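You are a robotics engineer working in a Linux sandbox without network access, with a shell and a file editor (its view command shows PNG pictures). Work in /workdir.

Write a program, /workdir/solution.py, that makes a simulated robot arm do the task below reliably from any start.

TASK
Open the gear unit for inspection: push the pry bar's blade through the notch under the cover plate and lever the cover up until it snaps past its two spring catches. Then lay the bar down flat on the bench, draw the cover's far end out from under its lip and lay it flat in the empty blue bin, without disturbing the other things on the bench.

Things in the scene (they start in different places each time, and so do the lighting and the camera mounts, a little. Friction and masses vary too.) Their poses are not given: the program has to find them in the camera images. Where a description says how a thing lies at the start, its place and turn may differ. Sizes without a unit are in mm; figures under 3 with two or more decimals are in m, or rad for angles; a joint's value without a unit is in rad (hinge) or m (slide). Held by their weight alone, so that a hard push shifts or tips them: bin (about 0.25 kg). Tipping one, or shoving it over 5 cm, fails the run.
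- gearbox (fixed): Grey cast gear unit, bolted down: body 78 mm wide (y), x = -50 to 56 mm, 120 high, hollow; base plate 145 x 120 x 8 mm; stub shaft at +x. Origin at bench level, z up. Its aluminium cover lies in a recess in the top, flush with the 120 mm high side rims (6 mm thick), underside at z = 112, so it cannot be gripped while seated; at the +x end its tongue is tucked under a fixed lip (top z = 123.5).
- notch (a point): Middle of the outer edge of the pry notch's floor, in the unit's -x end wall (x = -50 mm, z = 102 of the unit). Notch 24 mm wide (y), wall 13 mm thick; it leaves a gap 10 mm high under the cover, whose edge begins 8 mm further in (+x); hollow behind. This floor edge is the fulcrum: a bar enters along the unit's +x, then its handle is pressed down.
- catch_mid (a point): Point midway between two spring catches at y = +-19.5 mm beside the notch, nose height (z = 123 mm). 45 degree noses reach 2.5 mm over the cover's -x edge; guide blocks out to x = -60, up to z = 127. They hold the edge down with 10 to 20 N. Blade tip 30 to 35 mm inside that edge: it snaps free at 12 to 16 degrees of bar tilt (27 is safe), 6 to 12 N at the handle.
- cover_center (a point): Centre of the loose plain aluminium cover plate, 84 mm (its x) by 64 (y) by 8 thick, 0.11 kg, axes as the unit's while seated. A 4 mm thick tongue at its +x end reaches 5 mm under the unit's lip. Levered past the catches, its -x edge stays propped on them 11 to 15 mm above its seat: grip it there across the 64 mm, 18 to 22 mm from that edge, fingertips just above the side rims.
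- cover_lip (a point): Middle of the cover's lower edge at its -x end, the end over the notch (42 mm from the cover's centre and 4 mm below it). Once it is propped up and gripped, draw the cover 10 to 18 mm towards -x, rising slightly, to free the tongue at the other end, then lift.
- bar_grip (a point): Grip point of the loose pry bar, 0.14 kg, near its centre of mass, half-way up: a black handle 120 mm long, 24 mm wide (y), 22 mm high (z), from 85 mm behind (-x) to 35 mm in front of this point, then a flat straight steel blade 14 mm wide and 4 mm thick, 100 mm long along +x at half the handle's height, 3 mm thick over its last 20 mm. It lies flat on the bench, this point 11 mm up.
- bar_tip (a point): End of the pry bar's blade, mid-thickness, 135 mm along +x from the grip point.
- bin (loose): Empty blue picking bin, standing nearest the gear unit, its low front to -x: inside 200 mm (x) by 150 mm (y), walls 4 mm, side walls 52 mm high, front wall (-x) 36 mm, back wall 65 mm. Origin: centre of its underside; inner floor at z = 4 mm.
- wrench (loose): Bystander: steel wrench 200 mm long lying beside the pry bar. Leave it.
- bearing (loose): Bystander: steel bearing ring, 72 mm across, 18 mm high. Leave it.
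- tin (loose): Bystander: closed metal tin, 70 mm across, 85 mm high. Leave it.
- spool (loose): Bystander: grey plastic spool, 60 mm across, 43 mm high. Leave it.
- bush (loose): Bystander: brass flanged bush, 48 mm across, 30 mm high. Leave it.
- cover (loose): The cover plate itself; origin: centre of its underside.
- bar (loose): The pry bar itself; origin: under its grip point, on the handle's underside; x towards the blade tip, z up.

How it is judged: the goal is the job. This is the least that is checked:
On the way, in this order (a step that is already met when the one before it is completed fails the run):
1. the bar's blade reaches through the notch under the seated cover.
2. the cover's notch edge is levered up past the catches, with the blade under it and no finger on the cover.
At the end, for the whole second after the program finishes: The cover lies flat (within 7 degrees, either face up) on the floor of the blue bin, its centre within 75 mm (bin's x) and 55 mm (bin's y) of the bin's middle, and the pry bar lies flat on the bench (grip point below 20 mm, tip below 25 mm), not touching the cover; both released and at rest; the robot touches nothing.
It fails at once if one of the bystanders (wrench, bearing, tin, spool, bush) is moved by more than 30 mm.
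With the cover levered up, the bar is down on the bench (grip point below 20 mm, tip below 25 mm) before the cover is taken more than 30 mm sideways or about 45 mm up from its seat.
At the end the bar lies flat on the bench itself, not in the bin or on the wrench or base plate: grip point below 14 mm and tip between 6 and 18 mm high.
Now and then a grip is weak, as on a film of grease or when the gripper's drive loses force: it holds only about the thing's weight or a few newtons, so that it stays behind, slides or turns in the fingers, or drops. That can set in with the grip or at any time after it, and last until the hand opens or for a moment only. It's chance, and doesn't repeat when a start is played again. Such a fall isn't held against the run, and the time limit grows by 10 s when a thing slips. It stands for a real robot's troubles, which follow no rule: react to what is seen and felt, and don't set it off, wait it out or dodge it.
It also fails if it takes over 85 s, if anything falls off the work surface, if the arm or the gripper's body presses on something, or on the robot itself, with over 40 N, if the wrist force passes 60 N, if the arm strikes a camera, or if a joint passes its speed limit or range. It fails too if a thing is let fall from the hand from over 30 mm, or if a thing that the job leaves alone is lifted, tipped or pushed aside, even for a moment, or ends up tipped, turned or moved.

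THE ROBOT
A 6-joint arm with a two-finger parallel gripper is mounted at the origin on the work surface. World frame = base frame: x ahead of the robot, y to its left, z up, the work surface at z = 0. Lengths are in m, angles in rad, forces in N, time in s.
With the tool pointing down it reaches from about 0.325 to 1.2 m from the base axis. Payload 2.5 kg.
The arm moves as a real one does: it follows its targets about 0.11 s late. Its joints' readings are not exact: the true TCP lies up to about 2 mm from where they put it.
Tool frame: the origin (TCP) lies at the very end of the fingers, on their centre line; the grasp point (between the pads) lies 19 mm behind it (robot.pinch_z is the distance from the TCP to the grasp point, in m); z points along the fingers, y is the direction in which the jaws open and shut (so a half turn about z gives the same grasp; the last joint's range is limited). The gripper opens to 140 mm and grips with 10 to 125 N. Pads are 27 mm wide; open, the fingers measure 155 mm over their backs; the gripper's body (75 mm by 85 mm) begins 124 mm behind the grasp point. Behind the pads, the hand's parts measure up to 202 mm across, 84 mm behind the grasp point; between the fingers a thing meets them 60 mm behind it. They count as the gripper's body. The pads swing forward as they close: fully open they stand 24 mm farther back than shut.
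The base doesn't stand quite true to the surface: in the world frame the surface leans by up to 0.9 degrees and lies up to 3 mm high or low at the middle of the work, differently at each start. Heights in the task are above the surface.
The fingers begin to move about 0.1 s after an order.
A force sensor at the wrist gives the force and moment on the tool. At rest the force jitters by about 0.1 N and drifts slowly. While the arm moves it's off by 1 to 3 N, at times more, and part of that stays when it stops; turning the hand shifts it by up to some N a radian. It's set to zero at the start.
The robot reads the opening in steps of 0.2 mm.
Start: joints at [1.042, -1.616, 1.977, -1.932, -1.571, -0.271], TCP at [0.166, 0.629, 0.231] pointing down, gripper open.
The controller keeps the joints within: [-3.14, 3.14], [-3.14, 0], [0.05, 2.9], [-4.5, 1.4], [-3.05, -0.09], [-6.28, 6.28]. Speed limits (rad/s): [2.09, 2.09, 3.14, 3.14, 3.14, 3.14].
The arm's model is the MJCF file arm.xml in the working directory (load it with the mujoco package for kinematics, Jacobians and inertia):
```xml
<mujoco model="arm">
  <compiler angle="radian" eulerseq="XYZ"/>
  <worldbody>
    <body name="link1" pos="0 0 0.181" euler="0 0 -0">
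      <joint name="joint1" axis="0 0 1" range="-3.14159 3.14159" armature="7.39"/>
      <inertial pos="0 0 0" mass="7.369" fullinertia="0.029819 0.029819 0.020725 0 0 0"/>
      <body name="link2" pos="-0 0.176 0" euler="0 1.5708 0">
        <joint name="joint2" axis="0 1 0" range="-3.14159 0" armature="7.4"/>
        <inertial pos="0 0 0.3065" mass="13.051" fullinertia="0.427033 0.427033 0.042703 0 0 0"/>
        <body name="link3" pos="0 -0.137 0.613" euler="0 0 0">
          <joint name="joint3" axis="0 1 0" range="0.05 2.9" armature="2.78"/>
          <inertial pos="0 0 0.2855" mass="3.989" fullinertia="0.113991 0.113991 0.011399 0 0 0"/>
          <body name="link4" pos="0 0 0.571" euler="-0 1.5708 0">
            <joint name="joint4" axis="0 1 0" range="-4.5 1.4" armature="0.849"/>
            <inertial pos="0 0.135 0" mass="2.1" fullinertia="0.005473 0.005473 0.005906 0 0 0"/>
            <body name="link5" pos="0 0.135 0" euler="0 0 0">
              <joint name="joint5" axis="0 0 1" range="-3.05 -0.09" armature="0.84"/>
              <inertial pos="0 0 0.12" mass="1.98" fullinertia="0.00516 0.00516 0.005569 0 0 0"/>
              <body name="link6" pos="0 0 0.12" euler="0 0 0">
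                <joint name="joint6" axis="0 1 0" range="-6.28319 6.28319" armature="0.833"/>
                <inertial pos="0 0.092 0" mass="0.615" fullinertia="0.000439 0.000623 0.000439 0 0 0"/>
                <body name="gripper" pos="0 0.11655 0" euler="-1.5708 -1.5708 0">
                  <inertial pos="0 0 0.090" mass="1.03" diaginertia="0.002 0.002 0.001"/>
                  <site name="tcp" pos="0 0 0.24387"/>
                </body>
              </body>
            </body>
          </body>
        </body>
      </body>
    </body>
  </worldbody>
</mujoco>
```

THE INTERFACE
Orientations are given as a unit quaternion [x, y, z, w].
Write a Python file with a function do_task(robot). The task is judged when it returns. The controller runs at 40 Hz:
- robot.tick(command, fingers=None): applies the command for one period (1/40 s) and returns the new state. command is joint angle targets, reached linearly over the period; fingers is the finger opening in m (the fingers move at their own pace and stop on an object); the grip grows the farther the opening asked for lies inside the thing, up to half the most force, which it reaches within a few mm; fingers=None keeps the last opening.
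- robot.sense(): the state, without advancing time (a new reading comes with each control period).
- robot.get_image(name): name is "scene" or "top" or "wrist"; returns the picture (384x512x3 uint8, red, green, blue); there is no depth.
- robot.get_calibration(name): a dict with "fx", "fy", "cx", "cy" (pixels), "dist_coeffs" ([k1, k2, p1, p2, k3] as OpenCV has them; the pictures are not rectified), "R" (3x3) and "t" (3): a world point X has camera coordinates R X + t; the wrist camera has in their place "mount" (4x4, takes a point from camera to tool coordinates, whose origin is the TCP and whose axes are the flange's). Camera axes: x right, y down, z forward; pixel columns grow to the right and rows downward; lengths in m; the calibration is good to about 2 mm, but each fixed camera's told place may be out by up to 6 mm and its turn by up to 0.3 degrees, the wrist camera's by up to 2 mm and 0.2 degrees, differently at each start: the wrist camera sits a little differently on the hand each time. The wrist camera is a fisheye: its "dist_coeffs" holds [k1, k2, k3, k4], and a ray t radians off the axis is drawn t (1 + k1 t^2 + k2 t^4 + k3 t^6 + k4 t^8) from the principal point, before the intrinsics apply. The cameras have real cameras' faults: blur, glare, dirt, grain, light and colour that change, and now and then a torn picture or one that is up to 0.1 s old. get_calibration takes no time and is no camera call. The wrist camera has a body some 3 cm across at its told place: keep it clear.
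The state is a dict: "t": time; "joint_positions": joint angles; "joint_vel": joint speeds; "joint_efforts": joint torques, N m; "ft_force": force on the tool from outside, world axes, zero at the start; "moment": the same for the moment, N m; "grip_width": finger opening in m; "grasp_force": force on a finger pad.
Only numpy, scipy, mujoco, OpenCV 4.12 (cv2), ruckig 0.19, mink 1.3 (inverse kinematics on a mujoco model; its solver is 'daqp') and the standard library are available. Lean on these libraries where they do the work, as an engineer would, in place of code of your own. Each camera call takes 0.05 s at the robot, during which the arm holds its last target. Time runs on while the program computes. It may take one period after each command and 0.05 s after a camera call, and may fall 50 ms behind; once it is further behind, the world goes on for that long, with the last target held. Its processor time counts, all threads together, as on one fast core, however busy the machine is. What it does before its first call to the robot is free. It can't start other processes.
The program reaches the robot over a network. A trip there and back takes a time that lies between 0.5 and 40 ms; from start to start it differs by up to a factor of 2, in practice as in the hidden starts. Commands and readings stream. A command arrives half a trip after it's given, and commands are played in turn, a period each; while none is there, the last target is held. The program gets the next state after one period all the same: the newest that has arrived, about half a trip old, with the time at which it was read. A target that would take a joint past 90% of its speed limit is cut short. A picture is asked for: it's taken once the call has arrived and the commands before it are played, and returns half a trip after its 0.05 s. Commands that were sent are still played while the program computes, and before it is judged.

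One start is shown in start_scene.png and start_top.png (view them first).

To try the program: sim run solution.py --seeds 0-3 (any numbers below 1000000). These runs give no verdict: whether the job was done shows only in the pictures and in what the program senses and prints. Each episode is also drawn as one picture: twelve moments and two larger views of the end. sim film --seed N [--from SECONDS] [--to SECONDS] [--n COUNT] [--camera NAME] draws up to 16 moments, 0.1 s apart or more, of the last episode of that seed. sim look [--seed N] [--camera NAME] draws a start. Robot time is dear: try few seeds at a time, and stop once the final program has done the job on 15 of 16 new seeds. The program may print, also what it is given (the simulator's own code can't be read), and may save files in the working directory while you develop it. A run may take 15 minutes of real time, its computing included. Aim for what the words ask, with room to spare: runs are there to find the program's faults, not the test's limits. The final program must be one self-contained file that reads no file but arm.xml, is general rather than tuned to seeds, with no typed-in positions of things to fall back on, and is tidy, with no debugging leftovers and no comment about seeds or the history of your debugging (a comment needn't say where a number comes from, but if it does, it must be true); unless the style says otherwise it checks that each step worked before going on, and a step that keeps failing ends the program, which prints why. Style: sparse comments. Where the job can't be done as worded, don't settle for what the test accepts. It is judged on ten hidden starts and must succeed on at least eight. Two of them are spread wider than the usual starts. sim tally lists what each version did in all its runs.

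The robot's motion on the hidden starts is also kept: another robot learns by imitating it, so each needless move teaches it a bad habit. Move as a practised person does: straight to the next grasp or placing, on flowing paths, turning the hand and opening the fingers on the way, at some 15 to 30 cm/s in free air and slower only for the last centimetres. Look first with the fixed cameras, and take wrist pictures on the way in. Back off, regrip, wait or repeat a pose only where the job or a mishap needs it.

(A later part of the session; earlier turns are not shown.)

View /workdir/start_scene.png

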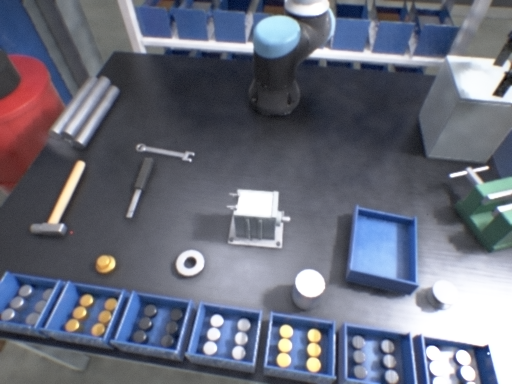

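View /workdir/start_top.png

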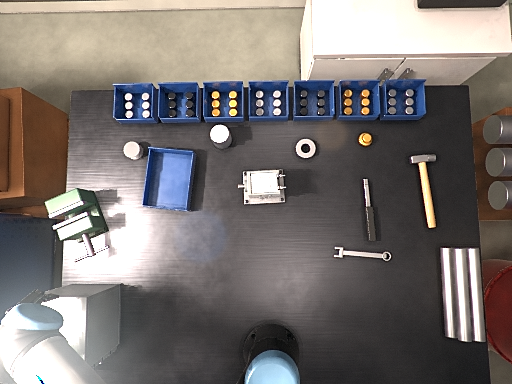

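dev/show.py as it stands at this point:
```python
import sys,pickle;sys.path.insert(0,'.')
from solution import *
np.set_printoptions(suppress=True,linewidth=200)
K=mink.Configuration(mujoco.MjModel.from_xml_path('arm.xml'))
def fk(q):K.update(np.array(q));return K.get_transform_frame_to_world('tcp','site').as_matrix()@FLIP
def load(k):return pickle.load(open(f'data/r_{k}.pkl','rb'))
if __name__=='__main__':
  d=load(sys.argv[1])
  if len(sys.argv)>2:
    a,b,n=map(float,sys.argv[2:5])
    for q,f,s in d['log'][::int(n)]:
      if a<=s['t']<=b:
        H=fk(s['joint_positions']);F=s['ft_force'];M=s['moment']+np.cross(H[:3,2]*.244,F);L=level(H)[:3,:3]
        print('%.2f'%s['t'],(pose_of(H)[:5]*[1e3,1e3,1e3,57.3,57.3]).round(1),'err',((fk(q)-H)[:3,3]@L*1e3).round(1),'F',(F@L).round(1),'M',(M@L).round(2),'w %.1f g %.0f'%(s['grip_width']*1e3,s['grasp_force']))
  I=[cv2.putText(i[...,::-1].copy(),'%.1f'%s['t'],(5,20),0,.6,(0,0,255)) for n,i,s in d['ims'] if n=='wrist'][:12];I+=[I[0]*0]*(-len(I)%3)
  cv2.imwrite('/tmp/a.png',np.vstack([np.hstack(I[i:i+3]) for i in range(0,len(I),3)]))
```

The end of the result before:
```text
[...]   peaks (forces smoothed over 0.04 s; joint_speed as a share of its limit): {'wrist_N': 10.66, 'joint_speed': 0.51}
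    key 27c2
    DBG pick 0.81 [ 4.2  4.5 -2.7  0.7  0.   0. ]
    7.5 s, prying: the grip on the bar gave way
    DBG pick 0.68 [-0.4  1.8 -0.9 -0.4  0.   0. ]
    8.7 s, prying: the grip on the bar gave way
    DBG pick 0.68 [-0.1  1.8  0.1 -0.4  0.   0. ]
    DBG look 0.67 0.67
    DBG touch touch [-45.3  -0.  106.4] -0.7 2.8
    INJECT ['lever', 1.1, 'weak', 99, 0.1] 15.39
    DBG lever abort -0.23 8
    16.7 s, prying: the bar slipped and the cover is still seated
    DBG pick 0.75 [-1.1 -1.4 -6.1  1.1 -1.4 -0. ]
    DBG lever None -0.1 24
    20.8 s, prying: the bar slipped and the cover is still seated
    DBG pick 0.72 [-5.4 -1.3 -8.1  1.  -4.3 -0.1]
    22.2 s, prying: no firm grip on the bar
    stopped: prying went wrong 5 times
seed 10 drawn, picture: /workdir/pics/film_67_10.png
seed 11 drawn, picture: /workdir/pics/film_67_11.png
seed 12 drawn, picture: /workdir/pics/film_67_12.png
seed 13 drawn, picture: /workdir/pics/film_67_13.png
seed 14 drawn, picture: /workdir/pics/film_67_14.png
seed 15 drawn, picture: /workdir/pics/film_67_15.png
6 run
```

```bash
cd /workdir; python dev/show.py a945 19.4 23 3; cp /tmp/a.png /tmp/b.png; echo; python dev/show.py 00d8 31.3 33 3; echo; python dev/show.py 27c2 7.1 9.9 4;echo;  python dev/show.py 27c2 15.2 23 5; python - <<'E'
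import pickle,cv2,numpy as np
d=pickle.load(open('data/r_27c2.pkl','rb'));I=[cv2.putText(i[:290,100:340,::-1].copy(),'%.1f'%s['t'],(5,20),0,.6,(0,0,255)) for n,i,s in d['ims'] if n=='wrist' and s['t']>15]
d=pickle.load(open('data/r_a945.pkl','rb'));I+=[cv2.putText(i[:290,100:340,::-1].copy(),'%.1f'%s['t'],(5,20),0,.6,(0,0,255)) for n,i,s in d['ims'] if n=='wrist' and s['t']>17]
I+=[I[0]*0]*(-len(I)%6);cv2.imwrite('/tmp/a.png',np.vstack([np.hstack(I[i:i+6]) for i in range(0,len(I),6)]))
E
```

View /tmp/a.png

```text
19.47 [455.3  52.9 121.   69.6   3.4] err [-1.2 -0.5  6.9] F [ 0.1  3.3 -1.6] M [ 0.21 -0.16  0.13] w 60.1 g 64
19.54 [454.9  52.1 123.6  69.6   3.5] err [-0.3 -0.5 13.5] F [-0.6  2.1 -2.2] M [-0.03 -0.23  0.08] w 60.1 g 64
19.62 [454.9  51.8 129.4  69.5   3.5] err [-0.  -0.4 18.6] F [-0.5 -0.1 -1.4] M [ 0.02 -0.24 -0.01] w 60.1 g 64
19.69 [455.   51.7 138.4  69.5   3.5] err [ 0.1 -0.2 20.3] F [-0.2 -0.4 -1.1] M [ 0.1  -0.18 -0.01] w 60.1 g 64
19.77 [455.2  51.7 149.   69.5   3.5] err [ 1.   0.5 17.6] F [ 0.1 -1.3 -1.3] M [ 0.3  -0.1  -0.02] w 63.8 g 4
19.84 [455.3  52.1 158.9  69.5   3.5] err [ 1.1  0.8 10.8] F [-0.5  0.  -0.5] M [-0.03 -0.22 -0.  ] w 63.8 g 3
19.92 [455.3  52.8 165.9  69.5   3.5] err [0.4 0.6 3.8] F [-0.4 -0.2  1. ] M [ 0.06 -0.26 -0.01] w 63.8 g 3
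19.99 [455.2  53.2 168.9  69.5   3.4] err [-0.3  0.1  1.3] F [ 0.2 -0.1 -0.3] M [ 0.02 -0.08 -0.  ] w 63.8 g 3
20.07 [455.1  53.1 169.7  69.5   3.4] err [-0.9 -0.5  1.4] F [-0.6  0.2 -0.8] M [-0.04 -0.28 -0.  ] w 63.8 g 3
20.14 [455.   52.7 170.3  69.5   3.5] err [-0.9 -0.6  0.7] F [ 0.1 -0.1 -1.1] M [ 0.03 -0.09 -0.  ] w 63.8 g 3
20.22 [455.2  52.1 170.9  69.5   3.5] err [-0.3 -0.2 -2.6] F [ 0.3 -0.1 -0.4] M [ 0.01 -0.03 -0.  ] w 63.8 g 3
20.29 [455.4  51.8 170.2  69.5   3.5] err [ 0.   0.  -5.6] F [0.  0.2 0.3] M [-0.05 -0.12 -0.  ] w 63.8 g 3
20.37 [455.4  51.7 167.5  69.5   3.5] err [ 0.1  0.1 -6.7] F [-0.5 -0.5 -0.3] M [ 0.1  -0.26  0.01] w 63.8 g 3
20.44 [455.4  51.9 164.1  69.5   3.5] err [ 0.1 -0.  -7. ] F [-0.4 -0.2 -0.6] M [ 0.06 -0.24 -0.01] w 63.8 g 3
20.52 [455.4  51.9 160.4  69.5   3.5] err [ 0.2 -0.  -7. ] F [-0.1  0.4 -0.4] M [-0.09 -0.15 -0.  ] w 63.8 g 3
20.59 [455.4  52.  156.6  69.5   3.5] err [ 0.2 -0.1 -7. ] F [-0.1 -0.  -1.1] M [ 0.01 -0.13 -0.01] w 63.8 g 3
20.67 [455.4  52.1 152.9  69.5   3.5] err [ 0.2 -0.1 -7. ] F [-0.4  0.2 -0.6] M [-0.06 -0.22 -0.  ] w 63.8 g 3
20.74 [455.4  52.2 149.1  69.5   3.5] err [ 0.2 -0.1 -7. ] F [ 0.1 -0.2 -1.4] M [ 0.05 -0.11 -0.01] w 63.8 g 3
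20.82 [455.4  52.3 145.4  69.5   3.5] err [ 0.2 -0.1 -7. ] F [-0.4  0.3 -0.7] M [-0.08 -0.24  0.01] w 63.8 g 3
20.89 [455.5  52.3 141.6  69.5   3.5] err [ 0.2 -0.1 -7. ] F [-0.9  0.3 -1.1] M [-0.08 -0.36  0.01] w 63.8 g 3
20.97 [455.5  52.4 137.9  69.5   3.5] err [ 0.2 -0.1 -7. ] F [ 0.2  0.6 -0. ] M [-0.14 -0.1   0.01] w 63.8 g 3
21.04 [455.5  52.5 134.1  69.5   3.5] err [ 0.2 -0.1 -6.7] F [-0.4  0.3 -0.3] M [-0.07 -0.23  0.02] w 63.8 g 3
21.12 [455.5  52.6 130.4  69.5   3.5] err [ 0.1 -0.1 -4.5] F [ 0.5 -0.1 -0.8] M [ 0.03  0.   -0.  ] w 63.8 g 3
21.19 [455.5  52.7 127.5  69.5   3.5] err [ 0.1 -0.2 -1.6] F [ 0.2 -1.  -0.5] M [ 0.25 -0.09 -0.02] w 63.8 g 3
21.27 [455.4  52.7 126.2  69.5   3.5] err [ 0.  -0.2 -0.3] F [ 0.1 -0.6 -0.6] M [ 0.15 -0.13 -0.02] w 63.8 g 3
21.34 [455.5  52.7 125.9  69.5   3.5] err [ 0.  -0.1  0. ] F [-0.2 -0.1  0.5] M [ 0.03 -0.21  0.  ] w 69.7 g 0
21.52 [455.7  52.7 125.9  69.5   3.5] err [-0.  -0.  -0.2] F [-0.1 -0.2  0.4] M [ 0.06 -0.19  0.  ] w 75.0 g 0
21.59 [455.7  52.7 125.9  69.5   3.5] err [-0.4  0.  -2.3] F [-0.1 -0.   0.5] M [ 0.01 -0.21 -0.  ] w 75.0 g 0
21.67 [455.7  52.6 125.2  69.6   3.3] err [-1.1  0.1 -6.2] F [1.1 0.6 1.2] M [-0.1  -0.02  0.02] w 75.0 g 0
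21.74 [455.8  52.2 122.7  69.6   2.4] err [-1.4  0.2 -7.4] F [0.5 1.  3.4] M [ 0.18 -0.16 -0.03] w 75.0 g 1
21.82 [455.3  51.6 118.7  69.6   1.3] err [-0.8 -0.1 -4.3] F [-1.3  2.8  1.9] M [-0.16 -0.32  0.  ] w 75.0 g 1
21.89 [455.1  51.1 115.9  69.6   0.4] err [-0.3 -0.  -1.5] F [1.  1.9 7.6] M [ 0.35 -0.08 -0.06] w 75.0 g 3
21.97 [455.1  50.7 114.8  69.6   0.1] err [ 0.   0.  -0.4] F [-0.2  0.6  0.3] M [-0.1  -0.03 -0.01] w 75.0 g 0
22.04 [454.6  50.9 114.3  69.6   0. ] err [ 0.  -0.5  0.1] F [ 2.4 24.4  5.9] M [ 2.94 -0.06 -0.26] w 63.2 g 13

31.32 [607.3 220.6  -2.1  61.5  -0. ] err [-0.1  0.1  0.4] F [0.1 0.4 0.4] M [-0.12 -0.    0.03] w 84.1 g 0
31.40 [607.3 220.6  -1.8  61.5  -0. ] err [-0.1  0.1  0. ] F [-0.4  0.8  0.5] M [-0.19 -0.11  0.02] w 84.1 g 0
31.48 [607.2 220.6  -1.7  61.5  -0. ] err [-0.  0. -0.] F [-0.   0.7  0.4] M [-0.2  -0.01  0.02] w 83.7 g 0
31.55 [607.2 220.6  -1.7  61.5  -0. ] err [-0.  0. -0.] F [-0.1  0.7  0.2] M [-0.21 -0.03  0.02] w 82.0 g 0
31.62 [607.2 220.6  -1.7  61.5  -0. ] err [-0.  0. -0.] F [-0.2  0.6  0. ] M [-0.17 -0.06  0.02] w 80.2 g 0
31.70 [607.2 220.6  -1.7  61.5  -0. ] err [ 0. -0.  0.] F [-0.2  0.7  0.3] M [-0.2  -0.05  0.02] w 78.5 g 0
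31.77 [607.2 220.6  -1.7  61.5  -0. ] err [-0.  0. -0.] F [-0.3  0.7  0.2] M [-0.2  -0.07  0.01] w 76.6 g 0
31.85 [607.2 220.6  -1.7  61.5  -0. ] err [-0.  0. -0.] F [-0.1  0.8  0.2] M [-0.21 -0.04  0.02] w 74.8 g 0
31.93 [607.2 220.6  -1.7  61.5  -0. ] err [0. 0. 0.] F [-0.3  0.5  0.2] M [-0.14 -0.09  0.01] w 73.1 g 0
32.00 [607.2 220.6  -1.7  61.5  -0. ] err [ 0.  0. -0.] F [-0.2  0.5  0.2] M [-0.14 -0.05  0.02] w 71.2 g 0
32.08 [607.2 220.6  -1.7  61.5  -0. ] err [ 0. -0.  0.] F [-0.3  0.7  0.4] M [-0.17 -0.09  0.01] w 69.4 g 0
32.15 [607.2 220.6  -1.7  61.5  -0. ] err [-0. -0.  0.] F [-0.3  1.   1. ] M [ 0.01 -0.06  0.  ] w 67.7 g 0
32.23 [607.2 220.6  -1.7  61.5  -0. ] err [-0. -0.  0.] F [-0.4  1.2  1.2] M [ 0.01 -0.1   0.01] w 65.8 g 0
32.30 [607.2 220.6  -1.7  61.5  -0. ] err [-0. -0.  0.] F [-0.6  0.9  2.9] M [-0.18 -0.08 -0.01] w 64.0 g 2
32.38 [608.  220.7  -1.   61.5  -0.1] err [-0.5  0.7 -0.8] F [-0.5  1.3  9.5] M [ 0.22 -0.1   0.02] w 60.3 g 63
32.45 [608.  220.7  -1.   61.5  -0.1] err [-0.5  0.7 -0.4] F [-0.4  0.7 10.8] M [ 0.19 -0.08  0.01] w 60.3 g 63
32.52 [607.9 220.7  -1.   61.5  -0.1] err [-0.4  0.6  2.2] F [ 0.7 -0.4  4.5] M [-0.22 -0.17  0.02] w 60.1 g 63
32.60 [607.2 220.6  -0.6  61.5  -0. ] err [-0.   0.1  8.5] F [ 0.1  0.6 -2.3] M [-0.15  0.01  0.  ] w 60.1 g 62
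32.67 [606.8 220.5   2.5  61.5   0. ] err [ 0.2 -0.3 17. ] F [ 0.1  1.3 -2.3] M [-0.3   0.    0.01] w 60.4 g 59
32.75 [606.7 220.5   9.8  61.5   0. ] err [ 0.3 -0.4 25.9] F [ 0.5  2.  -3.7] M [-0.5   0.1   0.01] w 61.0 g 46
32.83 [606.8 220.5  21.9  61.5   0. ] err [ 0.3 -0.3 32. ] F [-0.6  0.1 -0.6] M [ 0.01 -0.11  0.02] w 53.9 g 0
32.90 [607.  220.6  38.1  61.5   0. ] err [ 0.1 -0.1 23.7] F [-0.6  1.5 -0.1] M [-0.38 -0.14  0.02] w 52.1 g 0
32.98 [607.7 220.7  53.   61.5  -0. ] err [-0.3  0.4  8.8] F [-0.2  0.8  3.1] M [-0.21 -0.06  0.01] w 52.1 g 0

7.12 [ 437.3 -364.7    3.3 -173.8   -0. ] err [-0.1  0.2 -0.5] F [ 0.6  0.3 -0.1] M [-0.06  0.17 -0.01] w 40.0 g 0
7.22 [ 437.4 -364.8    2.8 -173.8   -0. ] err [-0.   0.1 -0. ] F [0.8 0.8 0.4] M [-0.21  0.22  0.  ] w 28.1 g 0
7.42 [ 437.7 -365.3    3.2 -173.8    0. ] err [ 0.2 -0.5 -0.4] F [1.6 0.2 7.1] M [-0.24  0.17  0.01] w 20.3 g 63
7.52 [ 437.6 -365.2    3.2 -173.8    0. ] err [ 0.2 -0.4  1.4] F [0.8 0.7 1.8] M [-0.01  0.3  -0.02] w 22.5 g 27
7.62 [ 437.5 -365.     3.5 -173.8    0. ] err [-0.1  0.3 -0.3] F [0.8 0.3 1. ] M [-0.15  0.21 -0.01] w 23.8 g 3
7.72 [ 437.6 -365.2    3.3 -173.8    0. ] err [-0.   0.1 -0.1] F [1.1 0.4 0.4] M [-0.09  0.27 -0.02] w 29.8 g 0
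7.91 [ 437.6 -365.2    3.2 -173.8    0. ] err [-0.   0.2 -0.2] F [1.1 0.2 0.5] M [-0.06  0.28 -0.02] w 40.0 g 0
8.01 [ 437.7 -365.4    3.  -173.8    0. ] err [-0.2  1.2 -1. ] F [ 1.3 -0.1  0.4] M [-0.01  0.33 -0.02] w 40.0 g 0
8.11 [ 437.9 -366.1    2.4 -174.     0. ] err [-0.1  0.6 -0.5] F [ 1.4 -0.2  0.3] M [ 0.07  0.34 -0.  ] w 40.0 g 0
8.21 [ 438.  -366.6    2.  -174.1    0. ] err [-0.   0.1 -0.1] F [0.8 0.5 0.9] M [-0.1   0.19 -0.01] w 40.0 g 0
8.31 [ 438.  -366.7    1.9 -174.1   -0. ] err [-0.  0. -0.] F [1.  0.1 0.6] M [-0.02  0.25  0.  ] w 40.0 g 0
8.41 [ 438.  -366.7    1.9 -174.1    0. ] err [ 0. -0. -0.] F [ 6.3 -7.9 32.9] M [-0.47 -0.32  0.02] w 22.3 g 29
8.60 [ 438.3 -367.1    2.3 -174.2    0. ] err [ 0.2 -0.5 -0.3] F [1.3 0.6 6.2] M [-0.11  0.25  0.  ] w 20.3 g 64
8.70 [ 438.2 -366.9    2.2 -174.2    0. ] err [ 0.1 -0.3  2.6] F [ 1.3  0.4 -0.7] M [-0.14  0.34 -0.02] w 22.9 g 20
8.80 [ 438.  -366.7    3.1 -174.1    0. ] err [-0.1  0.2 -0.9] F [0.7 0.6 1.3] M [-0.21  0.18 -0.02] w 23.8 g 3
8.90 [ 438.2 -366.9    2.5 -174.2    0. ] err [-0.   0.  -0.3] F [1.1 0.2 0.6] M [-0.05  0.27 -0.  ] w 29.8 g 0
9.10 [ 438.2 -366.9    2.2 -174.2    0. ] err [ 0.   0.3 -0. ] F [0.9 0.2 0.7] M [-0.05  0.25 -0.01] w 40.0 g 0
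9.20 [ 438.2 -367.1    2.2 -174.2    0. ] err [ 0.   1.3 -0.1] F [1.  0.2 0.6] M [-0.07  0.27  0.  ] w 40.0 g 0
9.30 [ 438.2 -367.9    2.1 -174.4    0. ] err [ 0.   0.5 -0.1] F [0.9 0.7 0.5] M [-0.14  0.23 -0.01] w 40.0 g 0
9.40 [ 438.3 -368.4    2.1 -174.5    0. ] err [ 0.   0.1 -0. ] F [1.3 0.3 0.2] M [-0.08  0.33 -0.  ] w 40.0 g 0
9.50 [ 438.3 -368.4    2.  -174.5    0. ] err [-0.  0. -0.] F [1.1 0.1 0.4] M [-0.03  0.29 -0.02] w 39.1 g 0
9.60 [ 438.5 -368.9    2.5 -174.5    0. ] err [ 0.2 -0.5 -0.4] F [0.7 1.1 4.9] M [-0.18  0.4  -0.01] w 20.3 g 63
9.80 [ 438.6 -368.9    2.4 -174.6    0. ] err [ 0.2 -0.5 -0. ] F [1.3 0.4 5.9] M [-0.07  0.25  0.  ] w 20.3 g 64
9.90 [ 438.4 -368.7    2.5 -174.6    0. ] err [ 0.1 -0.3  4.2] F [ 0.7  0.3 -1.1] M [-0.03  0.22 -0.01] w 20.3 g 63

15.22 [499.3 123.2 103.6  70.5  -0.5] err [ 6.3 -0.1 -1. ] F [ 0.5 -0.3 -0.7] M [0.06 0.04 0.01] w 20.3 g 63
15.34 [501.3 128.3 102.6  70.5  -1. ] err [ 1.3  0.1 -4.6] F [ 1.5 -0.2  0.1] M [0.04 0.21 0.  ] w 20.3 g 63
15.47 [501.5 129.5  98.5  70.5  -3. ] err [ 0.5 -0.  -5.4] F [-0.1  0.4  0.7] M [-0.11  0.09  0.01] w 20.3 g 63
15.59 [501.5 129.9  93.7  70.5  -5.4] err [ 0.5 -0.2 -3.7] F [-0.4  0.1 -0.1] M [-0.05  0.17  0.01] w 23.8 g 3
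15.72 [501.6 130.3  90.4  70.5  -7.2] err [ 0.3 -0.2 -1.1] F [-0.5 -0.2 -1.1] M [ 0.04  0.27 -0.  ] w 24.0 g 2
15.84 [501.6 130.4  89.2  70.4  -7.9] err [ 0.2 -0.2  0. ] F [-0.  -0.  -0.8] M [-0.01  0.35 -0.  ] w 24.0 g 2
16.15 [501.8 130.5  89.2  70.5  -8. ] err [ 0.  -0.1  0.1] F [ 0.1  0.1 -0.5] M [-0.06  0.37  0.01] w 24.0 g 2
16.38 [501.8 130.5  89.2  70.5  -8. ] err [ 0.  -0.1 -0.9] F [ 0.1  0.1 -0.6] M [-0.04  0.37  0.01] w 24.0 g 2
16.50 [501.9 130.6  88.3  70.5  -8.6] err [-0.  0. -2.] F [ 0.4  0.7 -0.6] M [-0.2   0.42 -0.02] w 24.0 g 2
16.62 [501.7 130.6  86.5  70.5  -9.6] err [ 0.  -0.2 -0.3] F [-0.5  0.1 -0.7] M [-0.02  0.35  0.01] w 24.0 g 2
16.75 [501.8 130.5  86.2  70.4  -9.8] err [ 0.1 -0.1  0. ] F [-0.2  0.   0.9] M [-0.01  0.39 -0.  ] w 35.9 g 0
17.03 [501.9 130.6  86.3  70.5  -9.8] err [ 0. -0. -1.] F [-0.2 -0.3  1. ] M [0.07 0.37 0.01] w 40.0 g 0
17.16 [501.9 130.6  85.4  70.6 -10. ] err [-0.   0.  -2.2] F [0.3 0.1 0.7] M [-0.02  0.5  -0.  ] w 40.0 g 0
17.28 [501.9 130.6  83.5  70.9 -10.4] err [-0.  -0.  -2.3] F [-0.1  0.7  0.1] M [-0.17  0.39 -0.03] w 40.0 g 0
17.41 [502.  130.5  81.5  71.2 -10.8] err [-0. -0. -2.] F [-0.7  0.4  0.6] M [-0.11  0.27 -0.01] w 40.0 g 0
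17.53 [501.9 130.5  79.8  71.4 -11.1] err [ 0.  -0.1 -0.4] F [-0.3 -0.   0.3] M [0.   0.4  0.01] w 40.0 g 0
17.66 [502.  130.5  79.5  71.5 -11.2] err [ 0. -0. -0.] F [-0.   0.3  0.6] M [-0.07  0.47 -0.01] w 40.0 g 0
17.78 [502.  130.5  79.4  71.5 -11.2] err [ 0. -0.  0.] F [-1.8 -0.6  1. ] M [-0.11  0.49 -0.17] w 22.3 g 25
18.00 [502.1 130.4  79.5  71.5 -11.2] err [ 0.1  0.1 -0.2] F [-0.7 -0.2  1. ] M [-0.15  0.6  -0.1 ] w 19.9 g 64
18.12 [502.1 130.5  79.4  71.5 -11.3] err [ 0.7  0.2 -1.8] F [-1.2 -0.4  1.1] M [-0.09  0.61 -0.08] w 21.8 g 36
18.25 [502.3 131.   77.9  71.4 -12.3] err [ 1.6  0.4 -4.2] F [-2.9 -0.3  3.1] M [0.11 0.6  0.03] w 21.9 g 35
18.38 [502.7 132.5  74.4  71.2 -14.6] err [ 1.9  0.4 -4.9] F [-1.   0.6  4.5] M [0.13 0.61 0.16] w 21.9 g 35
18.50 [503.  134.2  70.2  70.9 -17.2] err [ 2.2  0.3 -4.8] F [-0.6  0.9  4.1] M [0.21 0.82 0.29] w 22.3 g 35
18.62 [503.5 136.1  66.   70.7 -19.9] err [ 2.4  0.2 -4.5] F [-0.7  2.6  3.9] M [0.02 0.91 0.32] w 22.5 g 35
18.75 [503.9 138.2  62.   70.4 -22.5] err [ 1.6 -0.  -2.6] F [-1.9  3.   4.4] M [0.05 0.84 0.41] w 22.7 g 35
18.88 [504.2 139.4  59.7  70.3 -24. ] err [ 0.5 -0.1 -0.5] F [-1.5  3.4  3.3] M [-0.08  0.89  0.36] w 22.7 g 35
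19.00 [504.3 139.7  59.1  70.2 -24.4] err [ 0.1 -0.1  0. ] F [-2.1  3.3  3.8] M [0.09 0.91 0.47] w 22.7 g 35
19.41 [504.4 139.8  59.1  70.2 -24.5] err [-0.  -0.1  0.1] F [-2.2  3.4  3.4] M [0.05 1.08 0.45] w 22.7 g 35
19.53 [504.3 139.8  59.2  70.2 -24.4] err [-1.8 -0.2  2.3] F [-1.   2.6  3. ] M [0.13 0.96 0.45] w 22.7 g 35
19.66 [503.6 138.1  61.1  70.2 -22.9] err [-3.7 -0.4  5.5] F [-0.6  0.8 -0.2] M [-0.12  0.84 -0.01] w 22.7 g 34
19.78 [502.6 134.9  65.6  70.3 -19.8] err [-3.8 -0.3  6.3] F [-0.1  0.6  0.5] M [-0.17  0.86 -0.05] w 22.7 g 34
19.91 [501.6 131.7  70.9  70.3 -16.2] err [-3.3 -0.2  6. ] F [0.2 0.8 0. ] M [-0.22  0.75 -0.06] w 22.7 g 34
20.03 [500.8 129.   76.   70.3 -13. ] err [-1.5 -0.1  2.8] F [ 0.1 -0.   0.4] M [-0.    0.51  0.01] w 22.7 g 34
20.16 [500.5 128.   78.5  70.4 -11.5] err [-0.4  0.1  0.3] F [ 0.6 -0.2  0.1] M [0.02 0.56 0.01] w 22.7 g 34
20.28 [500.3 127.7  78.7  70.4 -11.2] err [-0.1 -0.   0. ] F [ 0.2  0.2 -0.4] M [-0.07  0.5  -0.01] w 22.7 g 34
20.69 [500.2 127.6  78.7  70.4 -11.2] err [ 0.  -0.1  0.1] F [ 0.  -0.2 -0.4] M [0.04 0.45 0.02] w 22.7 g 34
20.82 [500.3 127.6  78.7  70.4 -11.2] err [ 0. -0.  0.] F [-0.1 -0.2  0.7] M [0.03 0.46 0.  ] w 34.8 g 0
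21.09 [500.3 127.5  78.8  70.4 -11.2] err [-0.3 -0.  -0.9] F [-0.1 -0.2  0.4] M [0.03 0.42 0.02] w 40.0 g 0
21.22 [500.3 127.3  78.   70.5 -11.6] err [-0.9 -0.  -2. ] F [ 0.1 -0.5  0.7] M [0.1  0.5  0.01] w 40.0 g 0
21.34 [500.1 126.6  76.2  70.6 -12.4] err [-0.9 -0.1 -2.1] F [-0.4  0.5  0.8] M [-0.13  0.44 -0.04] w 40.0 g 0
21.47 [499.9 125.8  74.4  70.8 -13.3] err [-0.9 -0.1 -2.1] F [ 0.7 -0.3  0.4] M [0.09 0.74 0.01] w 40.0 g 0
21.59 [499.7 125.1  72.5  71.  -14.2] err [-0.9 -0.1 -2.1] F [ 0.2 -0.1  0.4] M [0.02 0.65 0.02] w 40.0 g 0
21.72 [499.6 124.3  70.7  71.2 -15. ] err [-0.4 -0.1 -1. ] F [-0.9 -0.1  0.3] M [0.02 0.45 0.  ] w 40.0 g 0
21.84 [499.4 123.9  69.8  71.3 -15.4] err [ 0.  -0.1 -0.1] F [0.2 0.3 0.4] M [-0.11  0.72 -0.01] w 40.0 g 0
21.97 [499.5 123.9  69.7  71.3 -15.5] err [ 0. -0.  0.] F [0.3 0.2 0.4] M [-0.07  0.72 -0.01] w 39.1 g 0
22.09 [499.5 123.9  69.7  71.3 -15.5] err [0. 0. 0.] F [0.3 0.3 0.7] M [-0.1   0.74 -0.03] w 12.6 g 0
```

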